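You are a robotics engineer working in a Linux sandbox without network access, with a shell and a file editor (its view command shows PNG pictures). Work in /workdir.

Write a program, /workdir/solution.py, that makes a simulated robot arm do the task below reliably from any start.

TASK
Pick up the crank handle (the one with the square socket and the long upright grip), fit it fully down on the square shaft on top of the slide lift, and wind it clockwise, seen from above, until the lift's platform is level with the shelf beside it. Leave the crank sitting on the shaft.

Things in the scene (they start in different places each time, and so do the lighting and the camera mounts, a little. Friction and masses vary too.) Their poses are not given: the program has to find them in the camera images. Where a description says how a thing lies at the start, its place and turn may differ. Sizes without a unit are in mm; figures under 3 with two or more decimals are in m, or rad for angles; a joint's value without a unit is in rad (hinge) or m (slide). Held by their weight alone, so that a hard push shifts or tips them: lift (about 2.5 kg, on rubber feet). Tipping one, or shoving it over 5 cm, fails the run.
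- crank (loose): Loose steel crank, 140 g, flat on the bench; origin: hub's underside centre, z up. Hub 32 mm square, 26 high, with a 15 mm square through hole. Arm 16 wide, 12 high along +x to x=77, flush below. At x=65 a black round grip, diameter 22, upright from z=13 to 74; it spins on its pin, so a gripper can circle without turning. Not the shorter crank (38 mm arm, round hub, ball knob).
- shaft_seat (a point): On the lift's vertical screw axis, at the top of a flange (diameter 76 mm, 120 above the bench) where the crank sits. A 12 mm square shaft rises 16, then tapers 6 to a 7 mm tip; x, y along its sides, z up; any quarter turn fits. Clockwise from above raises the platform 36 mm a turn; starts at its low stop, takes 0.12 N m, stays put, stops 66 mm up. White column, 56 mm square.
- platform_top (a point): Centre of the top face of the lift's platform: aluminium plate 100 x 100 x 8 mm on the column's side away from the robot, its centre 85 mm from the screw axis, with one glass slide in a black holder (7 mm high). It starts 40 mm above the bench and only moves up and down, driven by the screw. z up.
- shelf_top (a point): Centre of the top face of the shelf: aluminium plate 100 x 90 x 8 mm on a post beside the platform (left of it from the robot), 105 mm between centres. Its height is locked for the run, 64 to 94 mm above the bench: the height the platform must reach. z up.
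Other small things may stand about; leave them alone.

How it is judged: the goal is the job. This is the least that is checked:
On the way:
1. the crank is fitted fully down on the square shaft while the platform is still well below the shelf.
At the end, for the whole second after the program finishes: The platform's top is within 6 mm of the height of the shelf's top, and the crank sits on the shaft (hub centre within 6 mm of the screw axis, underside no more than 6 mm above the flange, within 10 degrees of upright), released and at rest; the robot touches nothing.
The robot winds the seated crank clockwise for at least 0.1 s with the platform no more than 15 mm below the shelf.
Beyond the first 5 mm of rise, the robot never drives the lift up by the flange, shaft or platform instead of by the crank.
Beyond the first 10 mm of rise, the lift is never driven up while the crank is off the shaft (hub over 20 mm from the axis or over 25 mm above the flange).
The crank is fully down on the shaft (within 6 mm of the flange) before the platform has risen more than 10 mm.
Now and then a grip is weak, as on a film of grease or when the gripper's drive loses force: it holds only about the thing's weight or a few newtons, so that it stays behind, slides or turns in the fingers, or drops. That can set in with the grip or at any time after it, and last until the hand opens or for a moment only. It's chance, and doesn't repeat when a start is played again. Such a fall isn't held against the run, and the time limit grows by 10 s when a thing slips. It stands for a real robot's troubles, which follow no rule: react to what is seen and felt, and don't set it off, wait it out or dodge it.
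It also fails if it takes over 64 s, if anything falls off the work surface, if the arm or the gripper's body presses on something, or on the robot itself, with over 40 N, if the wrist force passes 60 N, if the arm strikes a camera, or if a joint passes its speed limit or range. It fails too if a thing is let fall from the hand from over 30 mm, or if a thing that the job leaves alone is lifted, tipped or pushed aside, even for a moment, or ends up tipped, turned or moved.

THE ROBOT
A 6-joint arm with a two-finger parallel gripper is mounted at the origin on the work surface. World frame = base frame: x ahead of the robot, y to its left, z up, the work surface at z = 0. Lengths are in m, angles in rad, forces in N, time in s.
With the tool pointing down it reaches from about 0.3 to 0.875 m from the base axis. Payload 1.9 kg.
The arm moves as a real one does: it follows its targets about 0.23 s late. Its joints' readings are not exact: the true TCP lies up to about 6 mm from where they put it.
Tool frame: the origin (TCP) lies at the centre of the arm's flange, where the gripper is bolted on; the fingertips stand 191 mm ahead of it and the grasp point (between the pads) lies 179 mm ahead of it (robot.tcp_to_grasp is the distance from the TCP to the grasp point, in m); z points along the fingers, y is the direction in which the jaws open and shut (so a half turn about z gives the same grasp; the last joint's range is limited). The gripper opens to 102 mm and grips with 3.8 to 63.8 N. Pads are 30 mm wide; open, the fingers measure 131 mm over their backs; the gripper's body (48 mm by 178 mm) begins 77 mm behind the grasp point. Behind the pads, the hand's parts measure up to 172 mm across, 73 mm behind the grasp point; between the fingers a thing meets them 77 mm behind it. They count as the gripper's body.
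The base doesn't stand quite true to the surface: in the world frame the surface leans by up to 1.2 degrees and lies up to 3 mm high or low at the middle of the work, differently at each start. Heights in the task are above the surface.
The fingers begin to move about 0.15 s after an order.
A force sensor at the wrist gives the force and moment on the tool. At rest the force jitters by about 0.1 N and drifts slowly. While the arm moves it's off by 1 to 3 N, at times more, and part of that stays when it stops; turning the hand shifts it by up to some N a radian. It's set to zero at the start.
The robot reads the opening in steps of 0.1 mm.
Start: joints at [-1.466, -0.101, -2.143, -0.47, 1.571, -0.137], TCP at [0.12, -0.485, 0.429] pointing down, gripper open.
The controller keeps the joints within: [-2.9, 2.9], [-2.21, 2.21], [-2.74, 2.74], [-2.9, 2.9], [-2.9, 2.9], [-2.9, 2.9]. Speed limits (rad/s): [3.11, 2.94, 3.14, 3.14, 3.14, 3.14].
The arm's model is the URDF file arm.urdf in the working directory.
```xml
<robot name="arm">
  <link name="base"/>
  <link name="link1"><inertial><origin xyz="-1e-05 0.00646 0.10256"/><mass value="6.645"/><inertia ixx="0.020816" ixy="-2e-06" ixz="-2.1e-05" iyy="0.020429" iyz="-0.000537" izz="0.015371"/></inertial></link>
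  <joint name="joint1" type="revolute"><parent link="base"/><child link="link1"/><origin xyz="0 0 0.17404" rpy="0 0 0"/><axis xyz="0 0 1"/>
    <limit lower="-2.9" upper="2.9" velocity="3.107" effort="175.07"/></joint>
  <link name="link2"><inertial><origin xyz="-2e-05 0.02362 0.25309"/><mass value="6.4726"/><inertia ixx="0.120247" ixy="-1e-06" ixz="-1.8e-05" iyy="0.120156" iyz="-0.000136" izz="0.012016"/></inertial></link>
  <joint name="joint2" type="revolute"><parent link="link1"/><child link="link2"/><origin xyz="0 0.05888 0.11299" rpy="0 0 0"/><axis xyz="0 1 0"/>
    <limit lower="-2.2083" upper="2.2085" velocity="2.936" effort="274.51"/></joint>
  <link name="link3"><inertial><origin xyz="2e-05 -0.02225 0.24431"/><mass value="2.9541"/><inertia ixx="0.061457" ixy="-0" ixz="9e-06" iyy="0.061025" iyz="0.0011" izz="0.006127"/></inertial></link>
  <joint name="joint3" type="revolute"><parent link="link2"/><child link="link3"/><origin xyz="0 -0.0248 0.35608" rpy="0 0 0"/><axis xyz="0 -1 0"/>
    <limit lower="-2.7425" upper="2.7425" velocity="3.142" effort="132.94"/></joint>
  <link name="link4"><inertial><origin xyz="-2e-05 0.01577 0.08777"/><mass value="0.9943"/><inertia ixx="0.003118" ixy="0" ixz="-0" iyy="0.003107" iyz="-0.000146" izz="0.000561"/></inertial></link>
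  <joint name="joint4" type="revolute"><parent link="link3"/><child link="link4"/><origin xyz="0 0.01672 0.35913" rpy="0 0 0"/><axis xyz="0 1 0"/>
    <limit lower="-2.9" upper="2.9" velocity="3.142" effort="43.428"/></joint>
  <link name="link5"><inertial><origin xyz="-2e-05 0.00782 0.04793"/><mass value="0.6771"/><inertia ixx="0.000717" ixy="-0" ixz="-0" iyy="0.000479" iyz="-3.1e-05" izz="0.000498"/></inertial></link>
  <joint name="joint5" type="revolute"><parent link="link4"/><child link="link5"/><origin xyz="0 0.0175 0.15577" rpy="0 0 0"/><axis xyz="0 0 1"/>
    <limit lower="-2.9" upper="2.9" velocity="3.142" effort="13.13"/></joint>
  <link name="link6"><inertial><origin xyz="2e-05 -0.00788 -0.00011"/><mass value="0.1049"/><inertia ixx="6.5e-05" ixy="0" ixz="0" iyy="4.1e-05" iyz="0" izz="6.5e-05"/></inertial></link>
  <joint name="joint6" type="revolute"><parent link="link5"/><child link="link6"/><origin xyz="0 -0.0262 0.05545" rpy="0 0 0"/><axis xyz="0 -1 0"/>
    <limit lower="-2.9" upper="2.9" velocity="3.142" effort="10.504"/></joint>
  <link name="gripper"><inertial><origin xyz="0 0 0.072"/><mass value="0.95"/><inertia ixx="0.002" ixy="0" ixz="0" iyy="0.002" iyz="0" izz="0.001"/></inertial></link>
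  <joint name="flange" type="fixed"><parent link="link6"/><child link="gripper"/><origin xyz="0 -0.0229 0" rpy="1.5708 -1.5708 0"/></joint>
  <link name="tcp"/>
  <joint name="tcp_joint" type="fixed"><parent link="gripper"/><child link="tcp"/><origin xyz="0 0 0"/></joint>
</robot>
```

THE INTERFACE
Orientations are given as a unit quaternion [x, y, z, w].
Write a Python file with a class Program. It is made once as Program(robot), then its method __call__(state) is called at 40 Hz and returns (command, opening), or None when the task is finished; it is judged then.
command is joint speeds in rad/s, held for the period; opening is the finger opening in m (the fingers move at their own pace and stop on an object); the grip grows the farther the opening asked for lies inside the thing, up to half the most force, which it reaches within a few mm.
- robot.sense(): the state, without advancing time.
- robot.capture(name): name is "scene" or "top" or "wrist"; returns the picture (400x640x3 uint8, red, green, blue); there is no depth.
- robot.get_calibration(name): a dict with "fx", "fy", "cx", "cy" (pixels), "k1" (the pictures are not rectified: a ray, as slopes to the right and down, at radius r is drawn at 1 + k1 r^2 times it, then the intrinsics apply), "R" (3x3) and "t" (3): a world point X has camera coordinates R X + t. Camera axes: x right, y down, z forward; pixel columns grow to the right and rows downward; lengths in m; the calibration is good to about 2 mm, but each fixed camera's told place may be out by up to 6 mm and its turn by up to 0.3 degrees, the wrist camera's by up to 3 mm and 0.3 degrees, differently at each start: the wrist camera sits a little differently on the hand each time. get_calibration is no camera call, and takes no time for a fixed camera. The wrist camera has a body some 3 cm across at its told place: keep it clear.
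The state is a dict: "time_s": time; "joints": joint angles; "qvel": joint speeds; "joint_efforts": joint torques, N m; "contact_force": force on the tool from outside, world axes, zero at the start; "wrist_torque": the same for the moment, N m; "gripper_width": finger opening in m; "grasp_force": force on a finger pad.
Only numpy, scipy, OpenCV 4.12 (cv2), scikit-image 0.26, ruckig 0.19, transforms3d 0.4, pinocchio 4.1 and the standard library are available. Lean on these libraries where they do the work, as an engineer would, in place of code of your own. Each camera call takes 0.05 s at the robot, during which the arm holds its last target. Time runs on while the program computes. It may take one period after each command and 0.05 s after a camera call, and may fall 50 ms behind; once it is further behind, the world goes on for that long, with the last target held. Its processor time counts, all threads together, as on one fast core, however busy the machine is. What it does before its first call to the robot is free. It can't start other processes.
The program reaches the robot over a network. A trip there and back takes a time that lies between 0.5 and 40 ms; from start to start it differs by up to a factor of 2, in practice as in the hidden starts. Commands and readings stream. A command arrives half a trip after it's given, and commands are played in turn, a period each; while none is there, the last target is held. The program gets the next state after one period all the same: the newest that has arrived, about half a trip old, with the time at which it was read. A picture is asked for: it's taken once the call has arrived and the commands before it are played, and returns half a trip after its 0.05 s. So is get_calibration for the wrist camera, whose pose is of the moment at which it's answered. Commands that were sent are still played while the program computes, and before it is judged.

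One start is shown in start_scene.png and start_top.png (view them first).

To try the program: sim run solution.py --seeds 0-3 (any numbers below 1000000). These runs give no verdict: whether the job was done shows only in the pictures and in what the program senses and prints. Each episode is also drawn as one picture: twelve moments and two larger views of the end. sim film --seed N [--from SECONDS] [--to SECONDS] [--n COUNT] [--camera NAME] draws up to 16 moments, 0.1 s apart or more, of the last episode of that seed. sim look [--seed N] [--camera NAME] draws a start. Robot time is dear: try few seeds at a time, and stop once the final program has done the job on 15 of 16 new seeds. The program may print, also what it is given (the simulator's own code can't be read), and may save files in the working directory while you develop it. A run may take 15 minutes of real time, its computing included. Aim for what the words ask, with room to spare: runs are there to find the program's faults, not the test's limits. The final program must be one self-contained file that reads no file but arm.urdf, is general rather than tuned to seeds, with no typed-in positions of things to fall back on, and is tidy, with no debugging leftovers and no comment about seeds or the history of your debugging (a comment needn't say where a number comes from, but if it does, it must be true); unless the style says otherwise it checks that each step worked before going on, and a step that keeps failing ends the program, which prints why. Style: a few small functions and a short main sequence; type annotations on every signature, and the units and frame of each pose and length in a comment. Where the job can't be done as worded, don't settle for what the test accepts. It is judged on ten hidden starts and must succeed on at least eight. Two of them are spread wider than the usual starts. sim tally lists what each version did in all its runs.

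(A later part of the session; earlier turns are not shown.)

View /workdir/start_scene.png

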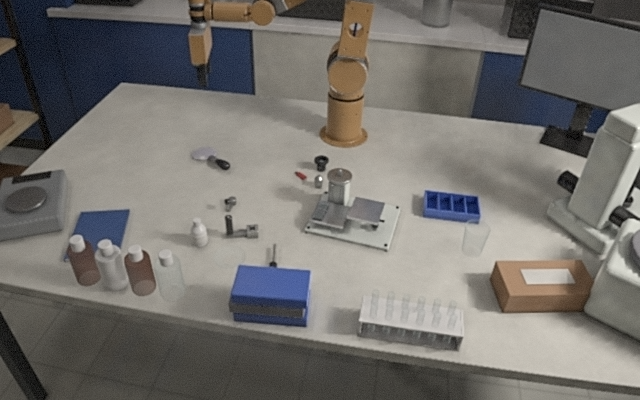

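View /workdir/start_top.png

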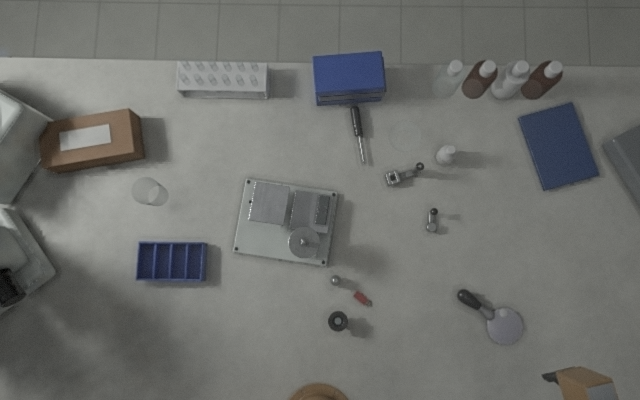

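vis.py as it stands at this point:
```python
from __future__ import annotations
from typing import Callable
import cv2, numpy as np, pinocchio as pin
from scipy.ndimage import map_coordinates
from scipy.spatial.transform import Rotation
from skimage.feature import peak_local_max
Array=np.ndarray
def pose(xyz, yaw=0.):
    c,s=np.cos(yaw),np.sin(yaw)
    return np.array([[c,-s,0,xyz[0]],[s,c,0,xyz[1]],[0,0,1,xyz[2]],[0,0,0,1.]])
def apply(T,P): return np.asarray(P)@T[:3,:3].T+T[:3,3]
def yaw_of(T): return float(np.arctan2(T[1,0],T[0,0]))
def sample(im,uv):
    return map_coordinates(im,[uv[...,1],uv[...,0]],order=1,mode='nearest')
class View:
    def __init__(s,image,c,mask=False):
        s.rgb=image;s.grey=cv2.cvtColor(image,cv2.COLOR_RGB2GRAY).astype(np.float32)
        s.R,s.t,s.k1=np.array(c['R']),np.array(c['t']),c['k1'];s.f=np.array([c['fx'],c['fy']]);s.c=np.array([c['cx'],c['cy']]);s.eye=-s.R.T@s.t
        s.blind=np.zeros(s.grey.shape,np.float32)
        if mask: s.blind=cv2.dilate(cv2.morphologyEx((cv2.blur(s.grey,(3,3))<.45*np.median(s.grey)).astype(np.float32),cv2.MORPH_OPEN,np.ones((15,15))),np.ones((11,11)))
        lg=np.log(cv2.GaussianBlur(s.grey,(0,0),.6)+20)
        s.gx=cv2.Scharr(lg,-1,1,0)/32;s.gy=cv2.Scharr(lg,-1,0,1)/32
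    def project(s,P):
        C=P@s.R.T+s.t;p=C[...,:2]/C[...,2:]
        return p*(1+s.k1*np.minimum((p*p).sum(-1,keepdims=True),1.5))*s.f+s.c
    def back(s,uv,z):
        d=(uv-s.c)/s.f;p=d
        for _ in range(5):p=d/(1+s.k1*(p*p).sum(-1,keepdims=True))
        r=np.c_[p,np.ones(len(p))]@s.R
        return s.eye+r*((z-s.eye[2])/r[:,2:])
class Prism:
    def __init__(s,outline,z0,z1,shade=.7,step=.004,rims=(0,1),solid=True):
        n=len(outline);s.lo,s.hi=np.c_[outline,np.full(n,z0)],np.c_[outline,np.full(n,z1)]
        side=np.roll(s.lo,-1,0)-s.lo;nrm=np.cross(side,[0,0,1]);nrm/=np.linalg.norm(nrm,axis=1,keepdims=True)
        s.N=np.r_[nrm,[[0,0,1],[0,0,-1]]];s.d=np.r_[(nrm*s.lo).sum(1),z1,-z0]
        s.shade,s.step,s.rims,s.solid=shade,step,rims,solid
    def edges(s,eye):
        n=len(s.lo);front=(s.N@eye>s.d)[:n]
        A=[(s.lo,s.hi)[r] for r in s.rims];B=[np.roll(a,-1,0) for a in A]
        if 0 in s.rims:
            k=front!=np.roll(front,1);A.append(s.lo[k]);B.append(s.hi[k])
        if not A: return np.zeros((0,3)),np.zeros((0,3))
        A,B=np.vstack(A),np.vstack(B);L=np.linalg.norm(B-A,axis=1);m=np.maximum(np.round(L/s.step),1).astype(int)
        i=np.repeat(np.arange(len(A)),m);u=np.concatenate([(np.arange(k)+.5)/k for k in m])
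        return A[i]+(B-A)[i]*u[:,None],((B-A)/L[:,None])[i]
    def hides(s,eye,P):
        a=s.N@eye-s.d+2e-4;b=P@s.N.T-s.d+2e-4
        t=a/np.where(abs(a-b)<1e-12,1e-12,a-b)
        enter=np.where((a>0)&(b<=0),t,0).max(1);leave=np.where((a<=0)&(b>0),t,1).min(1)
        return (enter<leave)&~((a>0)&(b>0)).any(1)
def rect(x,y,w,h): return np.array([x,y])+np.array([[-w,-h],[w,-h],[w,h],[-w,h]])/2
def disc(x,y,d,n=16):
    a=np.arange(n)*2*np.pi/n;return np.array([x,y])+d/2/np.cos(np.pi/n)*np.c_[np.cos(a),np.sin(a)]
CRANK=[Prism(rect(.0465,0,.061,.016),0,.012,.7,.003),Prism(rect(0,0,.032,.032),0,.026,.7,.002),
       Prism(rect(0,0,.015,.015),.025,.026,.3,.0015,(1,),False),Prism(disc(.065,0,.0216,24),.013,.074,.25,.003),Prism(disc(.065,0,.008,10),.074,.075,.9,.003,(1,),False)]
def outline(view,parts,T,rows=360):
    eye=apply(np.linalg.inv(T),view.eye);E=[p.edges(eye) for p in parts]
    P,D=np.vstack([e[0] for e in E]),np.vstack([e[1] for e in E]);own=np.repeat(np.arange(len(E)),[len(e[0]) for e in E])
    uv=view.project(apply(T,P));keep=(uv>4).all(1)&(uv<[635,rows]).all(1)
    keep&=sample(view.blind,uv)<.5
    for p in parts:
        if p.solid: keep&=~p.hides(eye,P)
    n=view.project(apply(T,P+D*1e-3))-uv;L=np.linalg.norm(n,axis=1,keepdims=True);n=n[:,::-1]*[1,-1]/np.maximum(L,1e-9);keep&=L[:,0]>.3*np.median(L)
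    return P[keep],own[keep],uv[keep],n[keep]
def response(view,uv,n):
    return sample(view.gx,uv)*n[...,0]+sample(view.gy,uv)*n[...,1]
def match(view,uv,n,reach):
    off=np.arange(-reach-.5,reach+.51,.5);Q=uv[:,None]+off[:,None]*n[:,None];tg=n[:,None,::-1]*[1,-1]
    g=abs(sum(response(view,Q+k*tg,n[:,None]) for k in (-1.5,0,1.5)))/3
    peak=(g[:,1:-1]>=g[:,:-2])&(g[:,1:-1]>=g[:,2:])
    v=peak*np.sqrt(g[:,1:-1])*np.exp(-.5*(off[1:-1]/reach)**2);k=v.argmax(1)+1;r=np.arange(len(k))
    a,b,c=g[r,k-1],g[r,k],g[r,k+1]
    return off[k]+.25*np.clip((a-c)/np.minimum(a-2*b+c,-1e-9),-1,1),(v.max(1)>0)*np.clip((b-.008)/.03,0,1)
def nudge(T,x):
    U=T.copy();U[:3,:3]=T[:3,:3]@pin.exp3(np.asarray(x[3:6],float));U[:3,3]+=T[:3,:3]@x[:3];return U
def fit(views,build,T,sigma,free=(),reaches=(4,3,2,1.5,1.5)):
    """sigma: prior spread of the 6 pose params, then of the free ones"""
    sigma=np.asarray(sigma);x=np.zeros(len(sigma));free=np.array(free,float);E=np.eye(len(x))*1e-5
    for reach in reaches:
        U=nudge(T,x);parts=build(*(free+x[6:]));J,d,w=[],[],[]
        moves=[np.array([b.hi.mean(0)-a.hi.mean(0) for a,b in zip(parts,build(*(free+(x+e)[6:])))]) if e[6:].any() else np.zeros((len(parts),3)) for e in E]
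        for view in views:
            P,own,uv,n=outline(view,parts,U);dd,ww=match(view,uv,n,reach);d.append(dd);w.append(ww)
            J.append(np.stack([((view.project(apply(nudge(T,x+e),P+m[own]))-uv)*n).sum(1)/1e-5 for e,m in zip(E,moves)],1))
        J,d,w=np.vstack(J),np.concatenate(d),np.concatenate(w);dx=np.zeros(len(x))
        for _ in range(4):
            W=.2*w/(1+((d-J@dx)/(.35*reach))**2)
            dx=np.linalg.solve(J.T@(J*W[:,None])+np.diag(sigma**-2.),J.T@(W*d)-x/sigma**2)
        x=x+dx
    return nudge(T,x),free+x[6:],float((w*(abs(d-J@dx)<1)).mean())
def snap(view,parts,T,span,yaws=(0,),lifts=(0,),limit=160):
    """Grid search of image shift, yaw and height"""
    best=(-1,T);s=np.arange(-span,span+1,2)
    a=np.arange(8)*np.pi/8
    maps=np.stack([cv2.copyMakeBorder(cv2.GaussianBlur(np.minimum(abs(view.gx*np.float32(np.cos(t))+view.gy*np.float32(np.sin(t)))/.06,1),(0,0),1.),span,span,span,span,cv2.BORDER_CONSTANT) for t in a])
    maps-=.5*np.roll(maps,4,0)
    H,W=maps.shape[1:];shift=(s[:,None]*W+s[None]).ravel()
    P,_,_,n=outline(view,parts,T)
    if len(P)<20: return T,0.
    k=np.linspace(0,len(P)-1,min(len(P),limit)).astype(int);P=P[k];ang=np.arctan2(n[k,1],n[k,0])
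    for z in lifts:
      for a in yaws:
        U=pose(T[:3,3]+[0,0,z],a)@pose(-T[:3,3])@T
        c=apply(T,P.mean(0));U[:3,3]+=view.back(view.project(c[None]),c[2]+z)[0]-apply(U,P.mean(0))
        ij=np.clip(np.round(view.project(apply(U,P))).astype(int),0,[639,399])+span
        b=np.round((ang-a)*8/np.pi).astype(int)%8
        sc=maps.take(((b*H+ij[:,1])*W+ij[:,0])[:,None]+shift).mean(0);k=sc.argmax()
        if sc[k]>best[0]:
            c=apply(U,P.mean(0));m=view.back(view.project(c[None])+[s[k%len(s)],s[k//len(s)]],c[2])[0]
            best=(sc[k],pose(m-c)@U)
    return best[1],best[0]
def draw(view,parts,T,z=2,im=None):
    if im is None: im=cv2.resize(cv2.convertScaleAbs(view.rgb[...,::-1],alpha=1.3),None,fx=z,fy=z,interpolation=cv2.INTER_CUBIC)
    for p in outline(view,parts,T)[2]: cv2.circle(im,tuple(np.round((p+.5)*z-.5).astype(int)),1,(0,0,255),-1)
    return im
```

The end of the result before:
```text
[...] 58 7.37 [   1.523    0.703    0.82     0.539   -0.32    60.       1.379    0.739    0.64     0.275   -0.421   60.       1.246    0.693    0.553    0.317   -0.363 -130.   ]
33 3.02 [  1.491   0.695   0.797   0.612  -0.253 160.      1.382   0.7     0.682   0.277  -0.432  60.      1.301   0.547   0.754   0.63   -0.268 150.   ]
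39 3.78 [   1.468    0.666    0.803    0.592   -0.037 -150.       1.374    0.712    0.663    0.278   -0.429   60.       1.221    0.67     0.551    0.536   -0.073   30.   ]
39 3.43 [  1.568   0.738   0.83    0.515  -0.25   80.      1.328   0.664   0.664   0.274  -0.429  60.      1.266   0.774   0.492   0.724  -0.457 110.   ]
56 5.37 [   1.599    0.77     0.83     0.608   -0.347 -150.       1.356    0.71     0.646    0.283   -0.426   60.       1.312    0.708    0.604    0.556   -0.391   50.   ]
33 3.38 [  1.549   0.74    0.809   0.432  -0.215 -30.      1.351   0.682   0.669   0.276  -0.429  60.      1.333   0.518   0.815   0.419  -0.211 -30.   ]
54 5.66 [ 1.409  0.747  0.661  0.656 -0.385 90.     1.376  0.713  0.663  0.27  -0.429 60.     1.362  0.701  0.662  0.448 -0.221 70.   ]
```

```bash
cd /workdir; python3 - <<'E'
s=open('vis.py').read()
a=s.index('    a=np.arange(8)*np.pi/8');b=s.index("    H,W=maps.shape")
s=s[:a]+"    maps=view.maps\n"+s[b:]
s=s.replace("+span\n","+PAD\n").replace("Array=np.ndarray","Array=np.ndarray\nPAD=40\nfrom functools import cached_property")
s=s.replace("    def project(s,P):","""    @cached_property
    def maps(s):
        m=np.stack([cv2.GaussianBlur(np.minimum(abs(s.gx*np.float32(np.cos(t))+s.gy*np.float32(np.sin(t)))/.06,1),(0,0),.8) for t in np.arange(8)*np.pi/8])
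        return np.pad(m-.5*np.roll(m,4,0),((0,0),(PAD,PAD),(PAD,PAD)))
    def project(s,P):""").replace("s=np.arange(-span,span+1,2)","s=np.arange(-span,span+1,2 if span>10 else 1)").replace("rows=360","rows=390")
open('vis.py','w').write(s)
E
cat > t8.py <<'E'
from vis import *
import pickle,glob,time,base
cv2.setNumThreads(1)
np.set_printoptions(precision=2,suppress=True,linewidth=200)
darkness=base.darkness
def find(top,scene):
    d=darkness(top,21);dt=cv2.blur(d,(5,5));pk=peak_local_max(dt,3,threshold_abs=.25);ds=darkness(scene,21)
    col=cv2.blur(np.ptp(top.rgb,axis=2),(7,7))[pk[:,0],pk[:,1]]
    G=top.back(pk[col<18][:,::-1],.07);r=np.hypot(G[:,0],G[:,1]);G=G[(r<.88)&(r>.28)&(G[:,0]>0)]
    res=[]
    bar=np.stack(np.meshgrid([0],np.linspace(-.014,.014,8),[-.007,0,.007],indexing='ij'),-1).reshape(-1,1,3)+np.linspace(.02,.066,6)[:,None]*[0,0,1]
    B=G[:,None,None]*[1,1,0]+bar
    a=sample(ds,scene.project(B))-np.minimum(*[sample(ds,scene.project(B+[0,y,0])) for y in(-.02,.02)])
    bs=np.sort(a,-1)[...,:3].mean(-1).max(-1)
    for i in np.argsort(-bs)[:8]:
        g=G[i];ys=np.radians(np.arange(0,360,10))
        pts=np.array([[x,y,.026] for x in (-.01,0,.01) for y in (-.01,0,.01)]+[[0,0,.026]]*3+[[x,0,.012] for x in (.025,.035,.045)])-[.065,0,0]
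        sy=sample(d,top.project(np.array([apply(pose([g[0],g[1],0],y),pts) for y in ys]))).mean(1)
        for k in [k for k in np.argsort(-sy) if sy[k]>=max(sy[k-1],sy[(k+1)%36])][:2]:
            T=pose([g[0],g[1],0],ys[k])@pose([-.065,0,0])
            T,s=snap(top,CRANK,T,4,np.radians([-10,-5,0,5,10]));_,s2=snap(scene,CRANK,T,7)
            res.append((s*s2*bs[i]*10,bs[i],s,s2,T[0,3],T[1,3],np.degrees(yaw_of(T))))
    return np.array(sorted(res,reverse=True))
for f in sorted(glob.glob('d0/*')):
    d=pickle.load(open(f,'rb'));t,s=View(*d['top']),View(*d['scene']);t0=time.time();r=find(t,s)
    print(len(r),round(time.time()-t0,2),r[:3].ravel())
E
python3 t8.py
```

```text
16 0.47 [   1.66    0.56    0.51    0.58    0.5    -0.1   -55.      0.58    0.56    0.31    0.33    0.55   -0.21  105.      0.43    0.35    0.39    0.31    0.56    0.17 -175.  ]
16 0.2 [  2.15   0.61   0.57   0.62   0.56  -0.23 -75.     1.75   0.61   0.51   0.56   0.56  -0.23 -70.     0.41   0.28   0.34   0.43   0.56   0.08  10.  ]
16 0.19 [  2.06   0.67   0.56   0.55   0.56  -0.35  -5.     0.79   0.67   0.33   0.36   0.68  -0.39 150.     0.54   0.42   0.34   0.38   0.32  -0.1   55.  ]
16 0.18 [   2.41    0.72    0.56    0.6     0.58   -0.12  140.      1.06    0.72    0.39    0.38    0.53   -0.14   95.      0.54    0.46    0.33    0.36    0.74    0.51 -160.  ]
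16 0.25 [   1.4     0.44    0.55    0.58    0.54   -0.2     5.      0.59    0.42    0.39    0.36    0.56    0.   -180.      0.47    0.32    0.4     0.37    0.61   -0.2   180.  ]
16 0.25 [   2.16    0.68    0.52    0.61    0.58   -0.2  -100.      1.34    0.68    0.43    0.45    0.53   -0.31   50.      0.36    0.3     0.33    0.36    0.56   -0.03    0.  ]
16 0.18 [  2.28   0.69   0.55   0.6    0.61  -0.24 165.     1.07   0.62   0.31   0.56   0.63  -0.25 160.     0.51   0.62   0.25   0.34   0.53  -0.24  -0.  ]
16 0.17 [   1.87    0.63    0.53    0.57    0.59   -0.03 -150.      0.58    0.63    0.31    0.3     0.55   -0.13  105.      0.58    0.6     0.32    0.3     0.53   -0.09   40.  ]
16 0.18 [   2.03    0.65    0.56    0.56    0.51   -0.25   80.      0.92    0.65    0.36    0.4     0.57   -0.14 -130.      0.33    0.34    0.33    0.3     0.54   -0.17   45.  ]
16 0.18 [   2.4     0.73    0.56    0.58    0.61   -0.34 -145.      0.78    0.55    0.4     0.36    0.55   -0.4    55.      0.75    0.73    0.33    0.31    0.53   -0.44   75.  ]
16 0.17 [  1.77   0.55   0.59   0.55   0.43  -0.21 -30.     0.79   0.55   0.36   0.4    0.55  -0.26 165.     0.73   0.41   0.33   0.54   0.42  -0.2  -30.  ]
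16 0.17 [  2.32   0.73   0.54   0.59   0.53  -0.16 180.     1.93   0.73   0.5    0.53   0.53  -0.17 170.     1.23   0.66   0.31   0.6    0.56  -0.17 175.  ]
```

```bash
cd /workdir; cat > solution.py <<'E'
"""Fit the crank on the slide lift's shaft and wind the platform level with the shelf.

Units are m, rad, N and s; image positions are pixels (column, row). A pose is a 4x4 matrix,
in the world frame unless its comment says otherwise. The frames are:
  crank: origin at the centre of the hub's underside, x along the arm, z up.
  lift:  origin on the screw axis at bench level, x towards the platform, z up.
  hand:  origin at the grasp point, x towards the wrist camera, y along the jaws' travel,
         z from the fingers to the wrist (up when the tool points down).
"""
from __future__ import annotations

from dataclasses import dataclass
from functools import cached_property
from typing import Any, Callable, Generator, Iterator, Sequence

import cv2
import numpy as np
import pinocchio as pin
import ruckig
from scipy.ndimage import map_coordinates
from skimage.feature import peak_local_max

Array = np.ndarray
Command = tuple[Array, float]  # joint speeds (rad/s) and finger opening (m)
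Steps = Generator[Command, None, Any]  # a stretch of motion, one command per period

PERIOD = 0.025  # s
TRIES = 4  # attempts at a step before giving up

# Crank frame, m.
HUB_WIDTH, GRIP_WIDTH = 0.032, 0.022
CRANK_RADIUS = 0.065
HUB_GRASP = (0.002, 0.0, 0.018)  # grasp point; the fingertips stay 6 mm above the underside
GRIP_GRASP_Z = 0.042

# Lift frame, m.
SEAT_Z, SHAFT_TIP_Z, PLATFORM_START_Z = 0.120, 0.142, 0.040
SCREWS = np.array([[x, y, 0.0155] for x in (-0.038, 0.142) for y in (-0.051, 0.179)])  # heads
RISE_PER_RAD = 0.036 / (2 * np.pi)
SOCKET_PLAY = 0.30  # rad, either way, of the 12 mm shaft in the 15 mm hole
LEVEL_TOLERANCE = 0.0025  # m, between platform and shelf

TRAVEL_Z = 0.23  # m, world; height of the grasp point that clears the seated crank
OPEN, AJAR = 0.102, 0.052  # m, finger openings
SQUEEZE = 0.010  # m, how far inside a thing the fingers are sent


class Failure(Exception):
    """A step that cannot be completed; the message says why."""


# ---------------------------------------------------------------- geometry

def pose(xyz: Sequence[float] | Array = (0, 0, 0), yaw: float = 0.0, pitch: float = 0.0,
         roll: float = 0.0) -> Array:
    """Pose from a position (m) and turns (rad) about z, y and x."""
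    result = np.eye(4)
    result[:3, :3] = pin.rpy.rpyToMatrix(float(roll), float(pitch), float(yaw))
    result[:3, 3] = xyz
    return result


def apply(frame: Array, points: Sequence[float] | Array) -> Array:
    """Points (m) given in a frame, expressed in that frame's parent."""
    return np.asarray(points) @ frame[:3, :3].T + frame[:3, 3]


def relative(frame: Array, other: Array) -> Array:
    """The pose `other` expressed in `frame`."""
    return np.linalg.solve(frame, other)


def yaw_of(frame: Array) -> float:
    """Heading (rad) of a pose's x axis."""
    return float(np.arctan2(frame[1, 0], frame[0, 0]))


def tilt_of(frame: Array) -> float:
    """Lean (rad) of a pose's z axis."""
    return float(np.arccos(np.clip(frame[2, 2], -1, 1)))


def wrap(angle: float) -> float:
    """The same angle (rad) within half a turn of zero."""
    return (angle + np.pi) % (2 * np.pi) - np.pi


def raised(frame: Array, height: float) -> Array:
    """The pose moved up by `height` (m) along the world's z."""
    return pose((0, 0, height)) @ frame


# ---------------------------------------------------------------- models of the things

@dataclass
class Prism:
    """A convex part between two matching rims of corners (m, in its thing's frame)."""
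    bottom: Array
    top: Array
    edges: str = "all"  # which are looked for in pictures: "all", "top" or "none"
    opaque: bool = True
    spacing: float = 0.004  # m between the points sampled on an edge

    @cached_property
    def faces(self) -> tuple[Array, Array]:
        """Outward normals and offsets (m) of the sides, the top and the bottom."""
        up = self.top[0] - self.bottom[0]
        normals = np.r_[np.cross(np.roll(self.top, -1, 0) - self.top, up), [up, -up]]
        normals /= np.linalg.norm(normals, axis=1, keepdims=True)
        return normals, (normals * np.r_[self.top, self.top[:1], self.bottom[:1]]).sum(1)

    def edge_points(self, eye: Array) -> Array:
        """Rows of position (m) and direction along the edges, for a camera at `eye` (m)."""
        if self.edges == "none":
            return np.zeros((0, 6))
        start, end = self.top, np.roll(self.top, -1, 0)
        if self.edges == "all":
            normals, offsets = self.faces
            facing = (normals @ eye > offsets)[:-2]
            silhouette = facing != np.roll(facing, 1)
            start = np.r_[start, self.bottom, self.bottom[silhouette]]
            end = np.r_[end, np.roll(self.bottom, -1, 0), self.top[silhouette]]
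        length = np.linalg.norm(end - start, axis=1)
        counts = np.maximum(np.round(length / self.spacing), 1).astype(int)
        edge = np.repeat(np.arange(len(start)), counts)
        share = np.concatenate([(np.arange(n) + 0.5) / n for n in counts])
        along = (end - start)[edge]
        return np.c_[start[edge] + along * share[:, None], along / length[edge, None]]

    def hides(self, eye: Array, points: Array) -> Array:
        """Which of the points (m) lie behind this part, seen from `eye` (m)."""
        normals, offsets = self.faces
        skin = 2e-4  # m; keeps the part from hiding its own near edges
        near, far = normals @ eye - offsets + skin, points @ normals.T - offsets + skin
        crossing = near / np.where(near == far, 1e-12, near - far)
        enter = np.where((near > 0) & (far <= 0), crossing, 0).max(1)
        leave = np.where((near <= 0) & (far > 0), crossing, 1).min(1)
        return (enter < leave) & ~((near > 0) & (far > 0)).any(1)


def block(centre: Sequence[float], size: Sequence[float], z: Sequence[float],
          **options: Any) -> Prism:
    """A box with its centre and size in x and y, between two heights (all m)."""
    rim = np.add(centre, np.array([[-1, -1], [1, -1], [1, 1], [-1, 1]]) * size / 2)
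    return Prism(*(np.c_[rim, np.full(4, h)] for h in z), **options)


def cylinder(centre: Sequence[float], diameter: float, z: Sequence[float], sides: int,
             **options: Any) -> Prism:
    """An upright cylinder with its centre in x and y, between two heights (all m)."""
    turn = np.arange(sides) * 2 * np.pi / sides
    rim = np.add(centre, diameter / 2 / np.cos(np.pi / sides) * np.c_[np.cos(turn), np.sin(turn)])
    return Prism(*(np.c_[rim, np.full(sides, h)] for h in z), **options)


CRANK = [  # crank frame: arm, hub, mouth of the hole, grip, head of the grip's pin
    block((0.0465, 0), (0.061, 0.016), (0, 0.012), spacing=0.003),
    block((0, 0), (0.032, 0.032), (0, 0.026), spacing=0.002),
    block((0, 0), (0.015, 0.015), (0.025, 0.026), edges="top", opaque=False, spacing=0.0015),
    cylinder((CRANK_RADIUS, 0), 0.0216, (0.013, 0.074), 24, spacing=0.003),
    cylinder((CRANK_RADIUS, 0), 0.008, (0.074, 0.075), 10, edges="top", opaque=False),
]
LIFT_BODY = [  # lift frame: flange, column, the base plate's screws
    cylinder((0, 0), 0.076, (0.114, SEAT_Z), 64, edges="top"),
    block((0, 0), (0.056, 0.056), (0.02, 0.114), edges="none"),
    *(cylinder(s[:2], 0.010, (s[2] - 0.002, s[2]), 12, edges="top", opaque=False) for s in SCREWS),
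]


def plates(shelf_z: float, platform_z: float) -> list[Prism]:
    """Shelf and platform with their tops at these heights (m, lift frame), less their bevels."""
    return [block((0.085, 0.105), (0.0988, 0.0888), (shelf_z - 0.008, shelf_z)),
            block((0.085, 0), (0.0988, 0.0988), (platform_z - 0.008, platform_z))]


# ---------------------------------------------------------------- vision

MARGIN = 40  # px of padding round the edge maps; the widest search in `snap`


def sample(image: Array, pixels: Array) -> Array:
    """Interpolated values of an image."""
    return map_coordinates(image, [pixels[..., 1], pixels[..., 0]], order=1, mode="nearest")


class View:
    """One picture with its camera's calibration."""

    def __init__(self, robot: Any, camera: str) -> None:
        self.rgb = robot.capture(camera)
        cal = robot.get_calibration(camera)
        self.rotation, self.shift, self.k1 = np.array(cal["R"]), np.array(cal["t"]), cal["k1"]
        self.focal, self.centre = np.array([cal["fx"], cal["fy"]]), np.array([cal["cx"], cal["cy"]])
        self.eye = -self.rotation.T @ self.shift  # m, world
        self.grey = cv2.cvtColor(self.rgb, cv2.COLOR_RGB2GRAY).astype(np.float32)
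        log = np.log(cv2.GaussianBlur(self.grey, (0, 0), 0.6) + 20)
        self.gx, self.gy = cv2.Scharr(log, -1, 1, 0) / 32, cv2.Scharr(log, -1, 0, 1) / 32
        self.usable = np.zeros_like(self.grey)
        self.usable[4:375 if camera == "wrist" else -4, 4:-4] = 1  # the hand fills the last rows

    def ignore_fingers(self) -> View:
        """Mark the big black shapes in the lower part of a wrist picture as unusable."""
        black = (cv2.blur(self.grey, (3, 3)) < 0.45 * np.median(self.grey)).astype(np.uint8)
        black[:235] = 0
        fingers = cv2.morphologyEx(black, cv2.MORPH_OPEN, np.ones((15, 15), np.uint8))
        self.usable[cv2.dilate(fingers, np.ones((11, 11), np.uint8)) > 0] = 0
        return self

    def project(self, points: Array) -> Array:
        """Pixels of world points (m)."""
        local = points @ self.rotation.T + self.shift
        slopes = local[..., :2] / local[..., 2:]
        radius2 = np.minimum((slopes ** 2).sum(-1, keepdims=True), 1.5)
        return slopes * (1 + self.k1 * radius2) * self.focal + self.centre

    def locate(self, pixels: Array, z: float) -> Array:
        """World points (m) at height z (m) that are seen at these pixels."""
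        drawn = ((pixels - self.centre) / self.focal).reshape(-1, 1, 2)
        slopes = cv2.undistortPoints(drawn, np.eye(3), np.array([self.k1, 0, 0, 0])).reshape(-1, 2)
        rays = np.c_[slopes, np.ones(len(slopes))] @ self.rotation
        return self.eye + rays * (z - self.eye[2]) / rays[:, 2:]

    def darkness(self, size: int) -> Array:
        """How much darker (0 to 1) than their surroundings things under `size` px are."""
        grey = cv2.GaussianBlur(self.grey, (0, 0), 0.7) + 1
        return 1 - grey / cv2.morphologyEx(grey, cv2.MORPH_CLOSE, np.ones((size, size), np.uint8))

    @cached_property
    def edge_maps(self) -> Array:
        """Padded maps of edge strength for eight directions of the edge's normal."""
        slopes = [self.gx * float(np.cos(a)) + self.gy * float(np.sin(a))
                  for a in np.arange(8) * np.pi / 8]
        maps = np.stack([cv2.GaussianBlur(np.minimum(abs(s) / 0.06, 1), (0, 0), 0.8) for s in slopes])
        return np.pad(maps - 0.5 * np.roll(maps, 4, 0), ((0, 0), (MARGIN, MARGIN), (MARGIN, MARGIN)))


def outline(view: View, parts: list[Prism], frame: Array) -> tuple[Array, Array, Array, Array]:
    """A posed model's visible edge points: position (m, model frame), part, pixel, image normal."""
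    eye = apply(np.linalg.inv(frame), view.eye)
    per_part = [part.edge_points(eye) for part in parts]
    owner = np.repeat(np.arange(len(parts)), [len(rows) for rows in per_part])
    points, directions = np.hsplit(np.vstack(per_part), 2)
    pixels = view.project(apply(frame, points))
    tangents = view.project(apply(frame, points + 1e-3 * directions)) - pixels
    length = np.linalg.norm(tangents, axis=1)
    keep = (sample(view.usable, pixels) > 0.5) & (length > 0.3 * np.median(length))
    for part in parts:
        if part.opaque:
            keep &= ~part.hides(eye, points)
    normals = tangents[keep, ::-1] * [1, -1] / length[keep, None]
    return points[keep], owner[keep], pixels[keep], normals


def snap(view: View, parts: list[Prism], guess: Array, span: int, yaws: Sequence[float] = (0,),
         heights: Sequence[float] = (0,)) -> tuple[float, Array]:
    """Best edge score and pose among shifts (+-span px), turns (rad) and rises (m) of a guess."""
    points, _, _, normals = outline(view, parts, guess)
    best = (0.0, guess)
    if len(points) < 20:
        return best
    some = np.linspace(0, len(points) - 1, min(len(points), 160)).astype(int)
    points, angles = apply(guess, points[some]), np.arctan2(normals[some, 1], normals[some, 0])
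    middle = points.mean(0)
    steps = np.arange(-span, span + 1, 2 if span > 10 else 1)
    shifts = np.stack(np.meshgrid(steps, steps), -1).reshape(-1, 2)
    _, rows, columns = view.edge_maps.shape
    for z in middle[2] + np.array(heights):
        spots = view.locate(view.project(middle) + shifts, z)
        for yaw in yaws:
            turn = pose(yaw=yaw) @ pose(-middle)
            pixels = view.project(apply(turn, points) + spots[len(spots) // 2])
            pixels = np.clip(np.round(pixels).astype(int), 0, [639, 399]) + MARGIN
            layer = np.round((angles - yaw) * 8 / np.pi).astype(int) % 8
            index = layer * rows * columns + pixels @ [1, columns]
            scores = view.edge_maps.take(index[:, None] + shifts @ [1, columns]).mean(0)
            if scores.max() > best[0]:
                best = (float(scores.max()), pose(spots[scores.argmax()]) @ turn @ guess)
    return best


def match_edges(view: View, pixels: Array, normals: Array, reach: float) -> tuple[Array, Array]:
    """Distance (px) along each normal to the best edge within `reach` px, and its weight."""
    offsets = np.arange(-reach - 0.5, reach + 0.51, 0.5)
    normals = normals[:, None]
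    lines = pixels[:, None] + offsets[:, None] * normals
    band = lines + np.array([-1.5, 0, 1.5]).reshape(3, 1, 1, 1) * normals[..., ::-1] * [1, -1]
    slope = abs((sample(view.gx, band) * normals[..., 0]
                 + sample(view.gy, band) * normals[..., 1]).mean(0))
    inner = slope[:, 1:-1]
    merit = ((inner >= slope[:, :-2]) & (inner >= slope[:, 2:])) * np.sqrt(inner)
    peak = (merit * np.exp(-0.5 * (offsets[1:-1] / reach) ** 2)).argmax(1) + 1
    before, at, after = (slope[np.arange(len(peak)), peak + k] for k in (-1, 0, 1))
    fraction = np.clip((before - after) / np.minimum(before - 2 * at + after, -1e-9), -1, 1)
    return offsets[peak] + 0.25 * fraction, merit.any(1) * np.clip((at - 0.008) / 0.03, 0, 1)


def fit(views: list[View], model: Callable[..., list[Prism]], guess: Array,
        spread: Sequence[float], heights: Sequence[float] = ()) -> tuple[Array, Array, float]:
    """Fit a model's edges to pictures; returns its pose, heights and share of edges found.

    `model(*heights)` lists first the parts whose heights (m, model frame) are fitted too.
    `spread` is the guess's uncertainty: x, y, z (m), yaw, pitch, roll (rad), then the heights (m).
    """
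    prior = np.asarray(spread) ** -2.0
    x = np.zeros(len(prior))
    for reach in (4, 3, 2, 1.5, 1.5):
        frame, parts = guess @ pose(x[:3], *x[3:6]), model(*(heights + x[6:]))
        nudged = [guess @ pose(y[:3], *y[3:]) for y in x[:6] + 1e-5 * np.eye(6)]
        rows = []
        for view in views:
            points, owner, pixels, normals = outline(view, parts, frame)
            moved = [apply(f, points) for f in nudged] + [
                apply(frame, points + np.outer(owner == k, [0, 0, 1e-5])) for k in range(len(heights))]
            slopes = ((view.project(np.array(moved)) - pixels) * normals).sum(-1).T / 1e-5
            rows.append(np.column_stack([slopes, *match_edges(view, pixels, normals, reach)]))
        table = np.vstack(rows)
        if len(table) < 20:
            return guess, np.array(heights), 0.0
        jacobian, distance, weight = table[:, :-2], table[:, -2], table[:, -1]
        change = np.zeros(len(x))
        for _ in range(4):
            robust = 0.2 * weight / (1 + ((distance - jacobian @ change) / (0.35 * reach)) ** 2)
            change = np.linalg.solve(jacobian.T * robust @ jacobian + np.diag(prior),
                                     jacobian.T @ (robust * distance) - prior * x)
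        x += change
    found = float((weight * (abs(distance - jacobian @ change) < 1)).mean())
    return guess @ pose(x[:3], *x[3:6]), heights + x[6:], found


def spot_lift(top: View) -> Array:
    """Rough pose of the lift, from the four black screws of its base in the top picture."""
    spots = top.darkness(5)
    merit = cv2.dilate(spots, np.ones((3, 3), np.uint8)) - 1.5 * cv2.blur(top.darkness(21), (11, 11))
    heads = top.locate(peak_local_max(spots, 2, threshold_abs=0.25)[:, ::-1], SCREWS[0, 2])
    gaps = heads[None] - heads[:, None]
    pairs = (abs(np.linalg.norm(gaps, axis=2) - np.ptp(SCREWS[:, 1])) < 0.007) & (gaps[..., 1] > 0)
    guesses = [pose((heads[i] + heads[j]) / 2, np.arctan2(-gaps[i, j, 0], gaps[i, j, 1]))
               @ pose(-side.mean(0)) for i, j in np.argwhere(pairs) for side in (SCREWS[:2], SCREWS[2:])]
    if not guesses:
        raise Failure("the lift is not in the top picture")
    scores = sample(merit, top.project(np.array([apply(g, SCREWS) for g in guesses]))).sum(1)
    parts = LIFT_BODY + plates(0.08, PLATFORM_START_Z)[1:]
    return max((snap(top, parts, guesses[k], 2) for k in np.argsort(-scores)[:8]),
               key=lambda result: result[0])[1]


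def spot_grips(top: View, scene: View) -> Array:
    """Places (m, world, on the bench) of the dark spots that look most like an upright grip."""
    peaks = peak_local_max(cv2.blur(top.darkness(21), (5, 5)), 3, threshold_abs=0.25)
    colourless = cv2.blur(np.ptp(top.rgb, axis=2), (7, 7))[tuple(peaks.T)] < 18
    feet = top.locate(peaks[colourless, ::-1], 0.07) * [1, 1, 0]
    reach = np.linalg.norm(feet, axis=1)
    feet = feet[(reach > 0.28) & (reach < 0.88) & (feet[:, 0] > 0)]
    slack = np.array([[0, y, z] for y in np.linspace(-0.014, 0.014, 8) for z in (-0.007, 0, 0.007)])
    bars = feet[:, None, None] + slack[:, None] + np.outer(np.linspace(0.02, 0.066, 6), [0, 0, 1])
    dark = scene.darkness(21)
    left, middle, right = (sample(dark, scene.project(bars + [0, y, 0])) for y in (-0.02, 0, 0.02))
    contrast = np.sort(middle - np.minimum(left, right))[..., :3].mean(-1).max(-1)
    return feet[np.argsort(-contrast)[:8]]


def spot_crank(top: View, scene: View) -> list[Array]:
    """Rough poses at which the crank may stand on the bench, the likeliest first."""
    dark = top.darkness(21)
    steel = [[x, y, 0.026] for x in (-0.01, 0, 0.01) for y in (-0.01, 0, 0.01)]  # m, crank frame
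    steel += [[0, 0, 0.026]] * 3 + [[x, 0, 0.012] for x in (0.025, 0.035, 0.045)]
    ranked = []
    for foot in spot_grips(top, scene):
        ring = [pose(foot, yaw) @ pose((-CRANK_RADIUS, 0, 0)) for yaw in np.radians(range(0, 360, 10))]
        shade = sample(dark, top.project(np.array([apply(g, steel) for g in ring]))).mean(1)
        peaks = shade * (shade >= np.maximum(np.roll(shade, 1), np.roll(shade, -1)))
        for k in np.argsort(-peaks)[:2]:
            score, crank = snap(top, CRANK, ring[k], 4, np.radians(range(-10, 11, 5)))
            ranked.append((score * snap(scene, CRANK, crank, 7)[0], crank))
    return [crank for _, crank in sorted(ranked, key=lambda result: -result[0])]


# ---------------------------------------------------------------- motion

def hand_coordinates(hand: Array) -> Array:
    """Position (m), then yaw from the outward direction, pitch and roll (rad) of a hand pose."""
    roll, pitch, yaw = pin.rpy.matrixToRpy(hand[:3, :3].copy())
    return np.r_[hand[:3, 3], wrap(yaw - np.arctan2(hand[1, 3], hand[0, 3])), pitch, roll]


def profile(start: Array, end: Array, speed: Array, acceleration: Array) -> Iterator[Array]:
    """A jerk-limited straight move from rest to rest, one point per period."""
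    request = ruckig.InputParameter(len(start))
    request.current_position, request.target_position = list(start), list(end)
    request.max_velocity, request.max_acceleration = list(speed), list(acceleration)
    request.max_jerk = list(10 * acceleration)
    request.synchronization = ruckig.Synchronization.Phase
    trajectory = ruckig.Trajectory(len(start))
    ruckig.Ruckig(len(start)).calculate(request, trajectory)
    for time in np.arange(PERIOD, trajectory.duration + PERIOD, PERIOD):
        yield np.array(trajectory.at_time(min(time, trajectory.duration))[0])


class Arm:
    """Cartesian control of the hand frame."""

    def __init__(self, robot: Any) -> None:
        self.robot = robot
        self.model = pin.buildModelFromUrdf("arm.urdf")
        self.data = self.model.createData()
        self.tcp = self.model.getFrameId("tcp")
        self.hand_in_tool = pose((0, 0, robot.tcp_to_grasp), roll=np.pi)
        self.state = robot.sense()
        self.joints = np.array(self.state["joints"])  # rad; the controller's target
        self.target = self.hand  # the hand pose last sent
        self.opening = OPEN

    def tool_at(self, joints: Array) -> Array:
        """Pose of the TCP for these joint angles (rad)."""
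        pin.framesForwardKinematics(self.model, self.data, joints)
        return self.data.oMf[self.tcp].homogeneous.copy()

    @property
    def hand(self) -> Array:
        """Pose of the hand as the joints read now."""
        return self.tool_at(np.array(self.state["joints"])) @ self.hand_in_tool

    @property
    def force(self) -> Array:
        """Force on the tool (N, world axes)."""
        return np.array(self.state["contact_force"])

    def holds(self, width: float) -> bool:
        """Whether the fingers rest on something this wide (m)."""
        return abs(self.state["gripper_width"] - width) < 0.004

    def step(self, hand: Array) -> Command:
        """The command that takes the target to a nearby hand pose in one period."""
        goal, joints = hand @ np.linalg.inv(self.hand_in_tool), self.joints.copy()
        for _ in range(3):
            tool = self.tool_at(joints)
            error = np.r_[goal[:3, 3] - tool[:3, 3], pin.log3(goal[:3, :3] @ tool[:3, :3].T)]
            joints += np.linalg.solve(pin.computeFrameJacobian(
                self.model, self.data, joints, self.tcp, pin.LOCAL_WORLD_ALIGNED), error)
        if (abs(joints) > self.model.upperPositionLimit - 0.02).any():
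            raise Failure("a pose is out of the arm's reach")
        speeds = (joints - self.joints) / PERIOD
        speeds /= max(1.0, abs(speeds).max() / 2.6)
        self.joints += speeds * PERIOD
        self.target = hand
        return speeds, self.opening

    def move(self, hand: Array, speed: float = 0.5) -> Steps:
        """Move in a straight line at up to `speed` (m/s)."""
        for c in profile(hand_coordinates(self.target), hand_coordinates(hand),
                         np.repeat([speed, 2.0], 3), np.repeat([1.5, 6.0], 3)):
            yield self.step(pose(c[:3], c[3] + np.arctan2(c[1], c[0]), c[4], c[5]))

    def travel(self, hand: Array) -> Steps:
        """Go to a pose without moving sideways below the travel height."""
        if self.target[2, 3] < TRAVEL_Z - 0.005:
            yield from self.move(raised(self.target, TRAVEL_Z - self.target[2, 3]))
        yield from self.move(raised(hand, max(0.0, TRAVEL_Z - hand[2, 3])))
        yield from self.move(hand)

    def wait(self, seconds: float) -> Steps:
        """Hold the target."""
        for _ in range(round(seconds / PERIOD)):
            yield np.zeros(6), self.opening

    def settle(self) -> Steps:
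        """Wait until the arm has caught up with its target and stands still."""
        yield from self.wait(0.25)
        for _ in range(30):
            if np.abs(self.state["qvel"]).max() < 0.008:
                break
            yield from self.wait(PERIOD)

    def look(self) -> Steps:
        """Come to rest; returns the wrist camera's view."""
        yield from self.settle()
        return View(self.robot, "wrist")

    def set_fingers(self, opening: float) -> Steps:
        """Send the fingers to an opening (m) and wait until they stop."""
        self.opening = opening
        yield from self.wait(0.25)
        for _ in range(20):
            width = self.state["gripper_width"]
            yield from self.wait(0.1)
            if abs(self.state["gripper_width"] - width) < 0.0003:
                break

    def lower(self, depth: float, speed: float, zero: Array) -> Steps:
        """Go down by `depth` (m) at `speed` (m/s), giving way sideways; returns whether it touched.

        `zero` is the force reading (N, world) when nothing is touched.
        """
        for _ in range(int(depth / speed / PERIOD)):
            push = self.force - zero
            if push[2] > 5.0:
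                yield self.step(raised(self.target, self.hand[2, 3] - self.target[2, 3]))
                return True
            yield self.step(pose(give_way(push) * [1, 1, 0] - [0, 0, speed * PERIOD]) @ self.target)
        return False


def give_way(push: Array) -> Array:
    """Shift (m) in one period that yields to a force (N), ignoring the sensor's own error."""
    return np.clip(0.001 * (push - np.clip(push, -2.0, 2.0)), -0.01, 0.01) * PERIOD


# ---------------------------------------------------------------- the job

@dataclass
class Lift:
    """What is known of the lift."""
    frame: Array  # pose of the lift frame
    shelf_z: float  # m, lift frame
    platform_z: float  # m, lift frame

    def upright(self, thing: Array) -> Array:
        """The pose with its z axis set square to the bench."""
        local = relative(self.frame, thing)
        return self.frame @ pose(local[:3, 3], yaw_of(local))


SURVEY_POSES = [pose((0.075, 0.075, 0.25)), pose((0.035, -0.01, TRAVEL_Z))]  # hand, lift frame


def survey_lift(arm: Arm, guess: Array) -> Steps:
    """Measure the lift and its shelf from three wrist views; returns a Lift."""
    views = []
    for hand in [*SURVEY_POSES, pose((0, 0, 0.175))]:
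        yield from arm.move(guess @ hand)
        views.append((yield from arm.look()).ignore_fingers())
    parts = LIFT_BODY + plates(0.08, PLATFORM_START_Z)[1:]
    spread = [0.01, 0.01, 0.02, 0.1, 0.02, 0.02]
    _, frame = snap(views[1], parts, guess, 30, np.radians([-2, 0, 2]), np.linspace(-0.012, 0.012, 5))
    frame, _, _ = fit(views, lambda: parts, frame, spread)
    shelf_z = max(np.arange(0.058, 0.101, 0.002), key=lambda z: sum(
        snap(view, plates(z, PLATFORM_START_Z)[:1], frame, 0)[0] for view in views))
    frame, heights, found = fit(views, lambda *z: plates(*z) + LIFT_BODY, frame,
                                spread + [0.01, 1e-4], (shelf_z, PLATFORM_START_Z))
    print(f"lift: {found:.0%} of its edges found, shelf at {1000 * heights[0]:.1f} mm")
    return Lift(frame, *heights) if found > 0.55 else None


def measure_crank(arm: Arm, lift: Lift, guess: Array) -> Steps:
    """Look at a crank on the bench; returns its pose and the grasp (crank frame), or None."""
    backwards = abs(hand_coordinates(guess)[3]) > 2.4  # rad; spares the last joint's range
    grasp = pose(HUB_GRASP, np.pi * backwards)
    arm.opening = OPEN
    yield from arm.travel(guess @ grasp @ pose((0, 0.05, TRAVEL_Z - HUB_GRASP[2])))
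    far = yield from arm.look()
    spread = [0.01, 0.01, 0.02, 0.2, 0.01, 0.01]
    _, crank = snap(far, CRANK, lift.upright(guess), 30, np.radians(range(-12, 13, 4)), (-0.012, 0, 0.012))
    crank, _, found = fit([far], lambda: CRANK, crank, spread)
    if found < 0.6:
        return None
    yield from arm.move(raised(lift.upright(crank) @ grasp, 0.11))
    near = yield from arm.look()
    crank, _, found = fit([far, near], lambda: CRANK, lift.upright(crank), spread)
    print(f"crank: {found:.0%} of its edges found")
    return (lift.upright(crank), grasp) if found > 0.6 else None


def find_crank(arm: Arm, lift: Lift, guesses: list[Array]) -> Steps:
    """Visit the likeliest guesses until one is the crank; returns its pose and the grasp."""
    for guess in guesses[:TRIES]:
        result = yield from measure_crank(arm, lift, guess)
        if result is not None:
            return result
    raise Failure("no crank stands upright on the bench")


def see_in_hand(arm: Arm, expected: Array) -> Steps:
    """Returns the held crank's pose (hand frame), or None if it is not near the expected one."""
    view = yield from arm.look()
    hand = arm.hand
    _, crank = snap(view, CRANK, hand @ expected, 10)
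    crank, _, found = fit([view], lambda: CRANK, crank, [0.004, 0.004, 0.004, 0.02, 0.1, 0.02])
    held = relative(hand, crank)
    print(f"in hand: {found:.0%} of its edges found, at {np.round(1000 * held[:3, 3], 1)} mm, "
          f"leaning {np.degrees(tilt_of(held)):.1f} deg")
    return held if found > 0.5 and arm.holds(HUB_WIDTH) and tilt_of(held) < 0.1 else None


def pick_crank(arm: Arm, crank: Array, grasp: Array) -> Steps:
    """Take the crank by its hub and lift it a little; returns its pose (hand frame) or None."""
    arm.opening = AJAR
    yield from arm.move(raised(crank @ grasp, 0.012))
    yield from arm.settle()
    if (yield from arm.lower(0.012, 0.03, arm.force)):
        yield from arm.move(raised(arm.target, 0.004))
    yield from arm.set_fingers(HUB_WIDTH - SQUEEZE)
    expected = relative(arm.hand, crank)
    yield from arm.move(raised(arm.target, 0.02), 0.1)
    return (yield from see_in_hand(arm, expected))


def put_down(arm: Arm, hand: Array) -> Steps:
    """Take the crank back to the hand pose at which it was picked, and let go."""
    if np.linalg.norm(arm.target[:2, 3] - hand[:2, 3]) > 0.02:
        yield from arm.travel(raised(hand, 0.08))
    yield from arm.settle()
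    yield from arm.lower(arm.target[2, 3] - hand[2, 3], 0.04, arm.force)
    yield from arm.settle()
    yield from arm.set_fingers(AJAR)


def seat_crank(arm: Arm, lift: Lift, held: Array) -> Steps:
    """Put the held crank (pose in the hand frame) down on the shaft; returns whether it sits."""
    yaw = np.pi * round(yaw_of(held) / np.pi)
    clearance = SHAFT_TIP_Z - SEAT_Z + 0.008  # m above the seat
    for offset in (pose(), pose(yaw=0.5), pose(yaw=-0.5), pose()):
        seat = lift.frame @ pose((0, 0, SEAT_Z), yaw) @ offset
        yield from arm.travel(raised(seat @ np.linalg.inv(held), clearance + 0.015))
        held = yield from see_in_hand(arm, held)
        if held is None:
            return False
        yield from arm.move(seat @ pose((0, 0, clearance)) @ np.linalg.inv(held))
        yield from arm.settle()
        zero = arm.force
        if not (yield from arm.lower(clearance - 0.004, 0.02, zero)):
            yield from arm.lower(0.012, 0.008, zero)
        yield from arm.settle()
        gap = relative(seat, arm.hand @ held)[:3, 3]
        print(f"hub stopped at {np.round(1000 * gap, 1)} mm from the seat")
        if gap[2] < 0.005:
            yield from arm.set_fingers(AJAR)
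            return True
    return False


def see_on_shaft(arm: Arm, lift: Lift) -> Steps:
    """Returns the pose (lift frame) of the crank that sits on the shaft, or None."""
    arm.opening = OPEN
    yield from arm.travel(lift.frame @ SURVEY_POSES[1])
    view = yield from arm.look()
    seat = lift.frame @ pose((0, 0, SEAT_Z))
    _, crank = max((snap(view, CRANK, seat @ pose(yaw=yaw), 6) for yaw in np.radians(range(0, 360, 4))),
                   key=lambda result: result[0])
    crank, _, found = fit([view], lambda: CRANK, crank, [0.004, 0.004, 0.004, 0.1, 0.02, 0.02])
    local = relative(lift.frame, crank)
    miss = local[:3, 3] - [0, 0, SEAT_Z]
    print(f"on shaft: {found:.0%} of its edges found, {np.round(1000 * miss, 1)} mm from the seat, "
          f"yaw {np.degrees(yaw_of(local)):.0f}")
    return local if found > 0.5 and np.linalg.norm(miss) < 0.006 else None


def mount_crank(arm: Arm, lift: Lift, guesses: list[Array]) -> Steps:
    """Bring the crank from the bench onto the shaft; returns its pose there (lift frame)."""
    for _ in range(TRIES):
        crank, grasp = yield from find_crank(arm, lift, guesses)
        held = yield from pick_crank(arm, crank, grasp)
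        if held is not None and (yield from seat_crank(arm, lift, held)):
            seated = yield from see_on_shaft(arm, lift)
            if seated is not None:
                return seated
        else:
            yield from put_down(arm, crank @ grasp)
        guesses = [crank]
    raise Failure("the crank could not be fitted on the shaft")


def wind(arm: Arm, lift: Lift, crank: Array, turn: float) -> Steps:
    """Circle the grip of the seated crank (lift frame) clockwise by `turn` (rad), and let go."""
    def hand_at(angle: float) -> Array:
        """Pose of the hand on the grip with the crank at this yaw (rad, lift frame)."""
        return lift.frame @ pose((CRANK_RADIUS * np.cos(angle), CRANK_RADIUS * np.sin(angle),
                                  SEAT_Z + GRIP_GRASP_Z))

    start = yaw_of(crank)
    arm.opening = AJAR
    yield from arm.travel(hand_at(start))
    yield from arm.settle()
    zero, drift = arm.force, np.zeros(3)  # N and m, world
    yield from arm.set_fingers(GRIP_WIDTH - SQUEEZE)
    for (angle,) in profile(np.array([start]), np.array([start - turn]), np.array([1.4]), np.array([2.5])):
        if not arm.holds(GRIP_WIDTH):
            print("the grip slipped out of the fingers")
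            break
        tangent = lift.frame[:3, :3] @ [-np.sin(angle), np.cos(angle), 0]
        push = arm.force - zero
        if np.linalg.norm(push) > 15:
            print("the crank resists")
            break
        drift += give_way(push - tangent * (push @ tangent))
        yield arm.step(pose(drift) @ hand_at(angle))
    yield from arm.settle()
    yield from arm.set_fingers(AJAR)


def measure_plates(arm: Arm, lift: Lift) -> Steps:
    """Returns the heights (m, lift frame) of shelf and platform."""
    views = [(yield from arm.look()).ignore_fingers()]
    yield from arm.move(lift.frame @ SURVEY_POSES[0])
    views.append((yield from arm.look()).ignore_fingers())
    platform_z = max(np.arange(0.036, 0.11, 0.002), key=lambda z: sum(
        snap(view, plates(lift.shelf_z, z)[1:], lift.frame, 0)[0] for view in views))
    _, heights, found = fit(views, lambda *z: plates(*z) + LIFT_BODY[2:], lift.frame,
                            [0.002, 0.002, 0.002, 0.01, 0.003, 0.003, 0.002, 0.01], (lift.shelf_z, platform_z))
    print(f"plates: {found:.0%} of the edges found, {np.round(1000 * heights, 1)} mm")
    return heights


def level_platform(arm: Arm, lift: Lift, crank: Array) -> Steps:
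    """Wind the seated crank (lift frame) until the platform is seen level with the shelf."""
    turn = (lift.shelf_z - PLATFORM_START_Z) / RISE_PER_RAD + SOCKET_PLAY
    for _ in range(TRIES):
        yield from wind(arm, lift, crank, turn)
        crank = yield from see_on_shaft(arm, lift)
        if crank is None:
            raise Failure("the crank no longer sits on the shaft")
        shelf_z, platform_z = yield from measure_plates(arm, lift)
        if abs(shelf_z - platform_z) < LEVEL_TOLERANCE:
            return
        turn = (shelf_z - platform_z) / RISE_PER_RAD
    raise Failure("the platform could not be brought level with the shelf")


def job(arm: Arm) -> Steps:
    """The main sequence."""
    top, scene = View(arm.robot, "top"), View(arm.robot, "scene")
    guesses = spot_crank(top, scene)
    lift = yield from survey_lift(arm, spot_lift(top))
    if lift is None:
        raise Failure("the lift was not recognised")
    crank = yield from mount_crank(arm, lift, guesses)
    yield from level_platform(arm, lift, crank)
    print("done: the platform is level with the shelf")


class Program:
    """Plays the job one command at a time."""

    def __init__(self, robot: Any) -> None:
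        cv2.setNumThreads(1)
        self.arm = Arm(robot)
        self.steps = job(self.arm)

    def __call__(self, state: dict[str, Any]) -> Command | None:
        self.arm.state = state
        try:
            return next(self.steps, None)
        except Failure as failure:
            print(f"stopped: {failure}")
            return None
E
cat > wrap.txt <<'E'

import pickle,os,builtins,time as _t
_P=Program
class _R:
    def __init__(s,r): s.r=r;s.tcp_to_grasp=r.tcp_to_grasp;s.pics=[];s.t=0
    def sense(s): return s.r.sense()
    def capture(s,n): s.im=s.r.capture(n);return s.im
    def get_calibration(s,n):
        c=s.r.get_calibration(n);s.pics.append((s.t,n,s.im,c,s.arm.hand));return c
class Program(_P):
    def __init__(s,robot):
        global print
        s.R=_R(robot);super().__init__(s.R);s.R.arm=s.arm;s.log=[];s.txt=[]
        def print(*a): builtins.print('%.1f'%s.R.t,*a);s.txt.append((s.R.t,a))
    def __call__(s,st):
        s.R.t=st['time_s'];HOOK(s,st);c=super().__call__(st)
        s.log.append(np.r_[st['time_s'],s.arm.target[:3,3],s.arm.hand[:3,3],st['contact_force'],st['gripper_width'],st['grasp_force'],st['wrist_torque']])
        if c is None:
            View(s.R,'scene');View(s.R,'top')
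            os.makedirs('rec',exist_ok=True);n='rec/%d.pkl'%(_t.time_ns()//1000%10**10);pickle.dump(dict(pics=s.R.pics,log=np.array(s.log),txt=s.txt),open(n,'wb'));print(n)
        else: c=POST(s,st,c)
        return c
def HOOK(s,st): pass
def POST(s,st,c): return c
E
cat > t9.py <<'E'
from solution import *
import pickle,glob,time
np.set_printoptions(precision=3,suppress=True,linewidth=200)
class F:
    def __init__(s,im,c): s.im,s.c=im,c
    def capture(s,n): return s.im
    def get_calibration(s,n): return s.c
if __name__=='__main__':
  for f in sorted(glob.glob('d0/*')):
    d=pickle.load(open(f,'rb'));t,s=View(F(*d['top']),'top'),View(F(*d['scene']),'scene');t0=time.time();L=spot_lift(t);t1=time.time();r=spot_crank(t,s)
    print(L[:3,3],round(np.degrees(yaw_of(L))),r[0][:3,3],round(np.degrees(yaw_of(r[0]))),t1-t0,time.time()-t1)
E
python3 t9.py
```

```text
[0.539 0.208 0.   ] -22 [ 0.502 -0.098  0.   ] -55 0.40735316276550293 0.28763484954833984
[0.601 0.089 0.   ] 20 [ 0.564 -0.235  0.   ] -75 0.08256006240844727 0.19872045516967773
[0.463 0.019 0.   ] -19 [ 0.557 -0.347 -0.   ] -5 0.07308387756347656 0.1757042407989502
[0.492 0.168 0.   ] 4 [ 0.576 -0.124 -0.   ] 140 0.06893587112426758 0.16903471946716309
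[ 0.548  0.053 -0.   ] -20 [ 0.544 -0.2    0.   ] 5 0.0723869800567627 0.17401123046875
[ 0.51   0.037 -0.   ] -10 [ 0.584 -0.201 -0.   ] -100 0.08378386497497559 0.22173023223876953
[0.442 0.053 0.   ] -5 [ 0.612 -0.245 -0.   ] 165 0.0742654800415039 0.1731569766998291
[0.502 0.168 0.   ] 13 [ 0.592 -0.039 -0.   ] -155 0.08353424072265625 0.18449711799621582
[0.58  0.053 0.   ] -12 [ 0.514 -0.247  0.   ] 80 0.11194586753845215 0.20619535446166992
[0.609 0.14  0.   ] 12 [ 0.606 -0.343  0.   ] -145 0.06979632377624512 0.15831565856933594
[0.572 0.124 0.   ] -16 [ 0.434 -0.212  0.   ] -30 0.06900405883789062 0.16790127754211426
[0.552 0.091 0.   ] -21 [ 0.532 -0.162 -0.   ] 180 0.0705716609954834 0.16208434104919434
```

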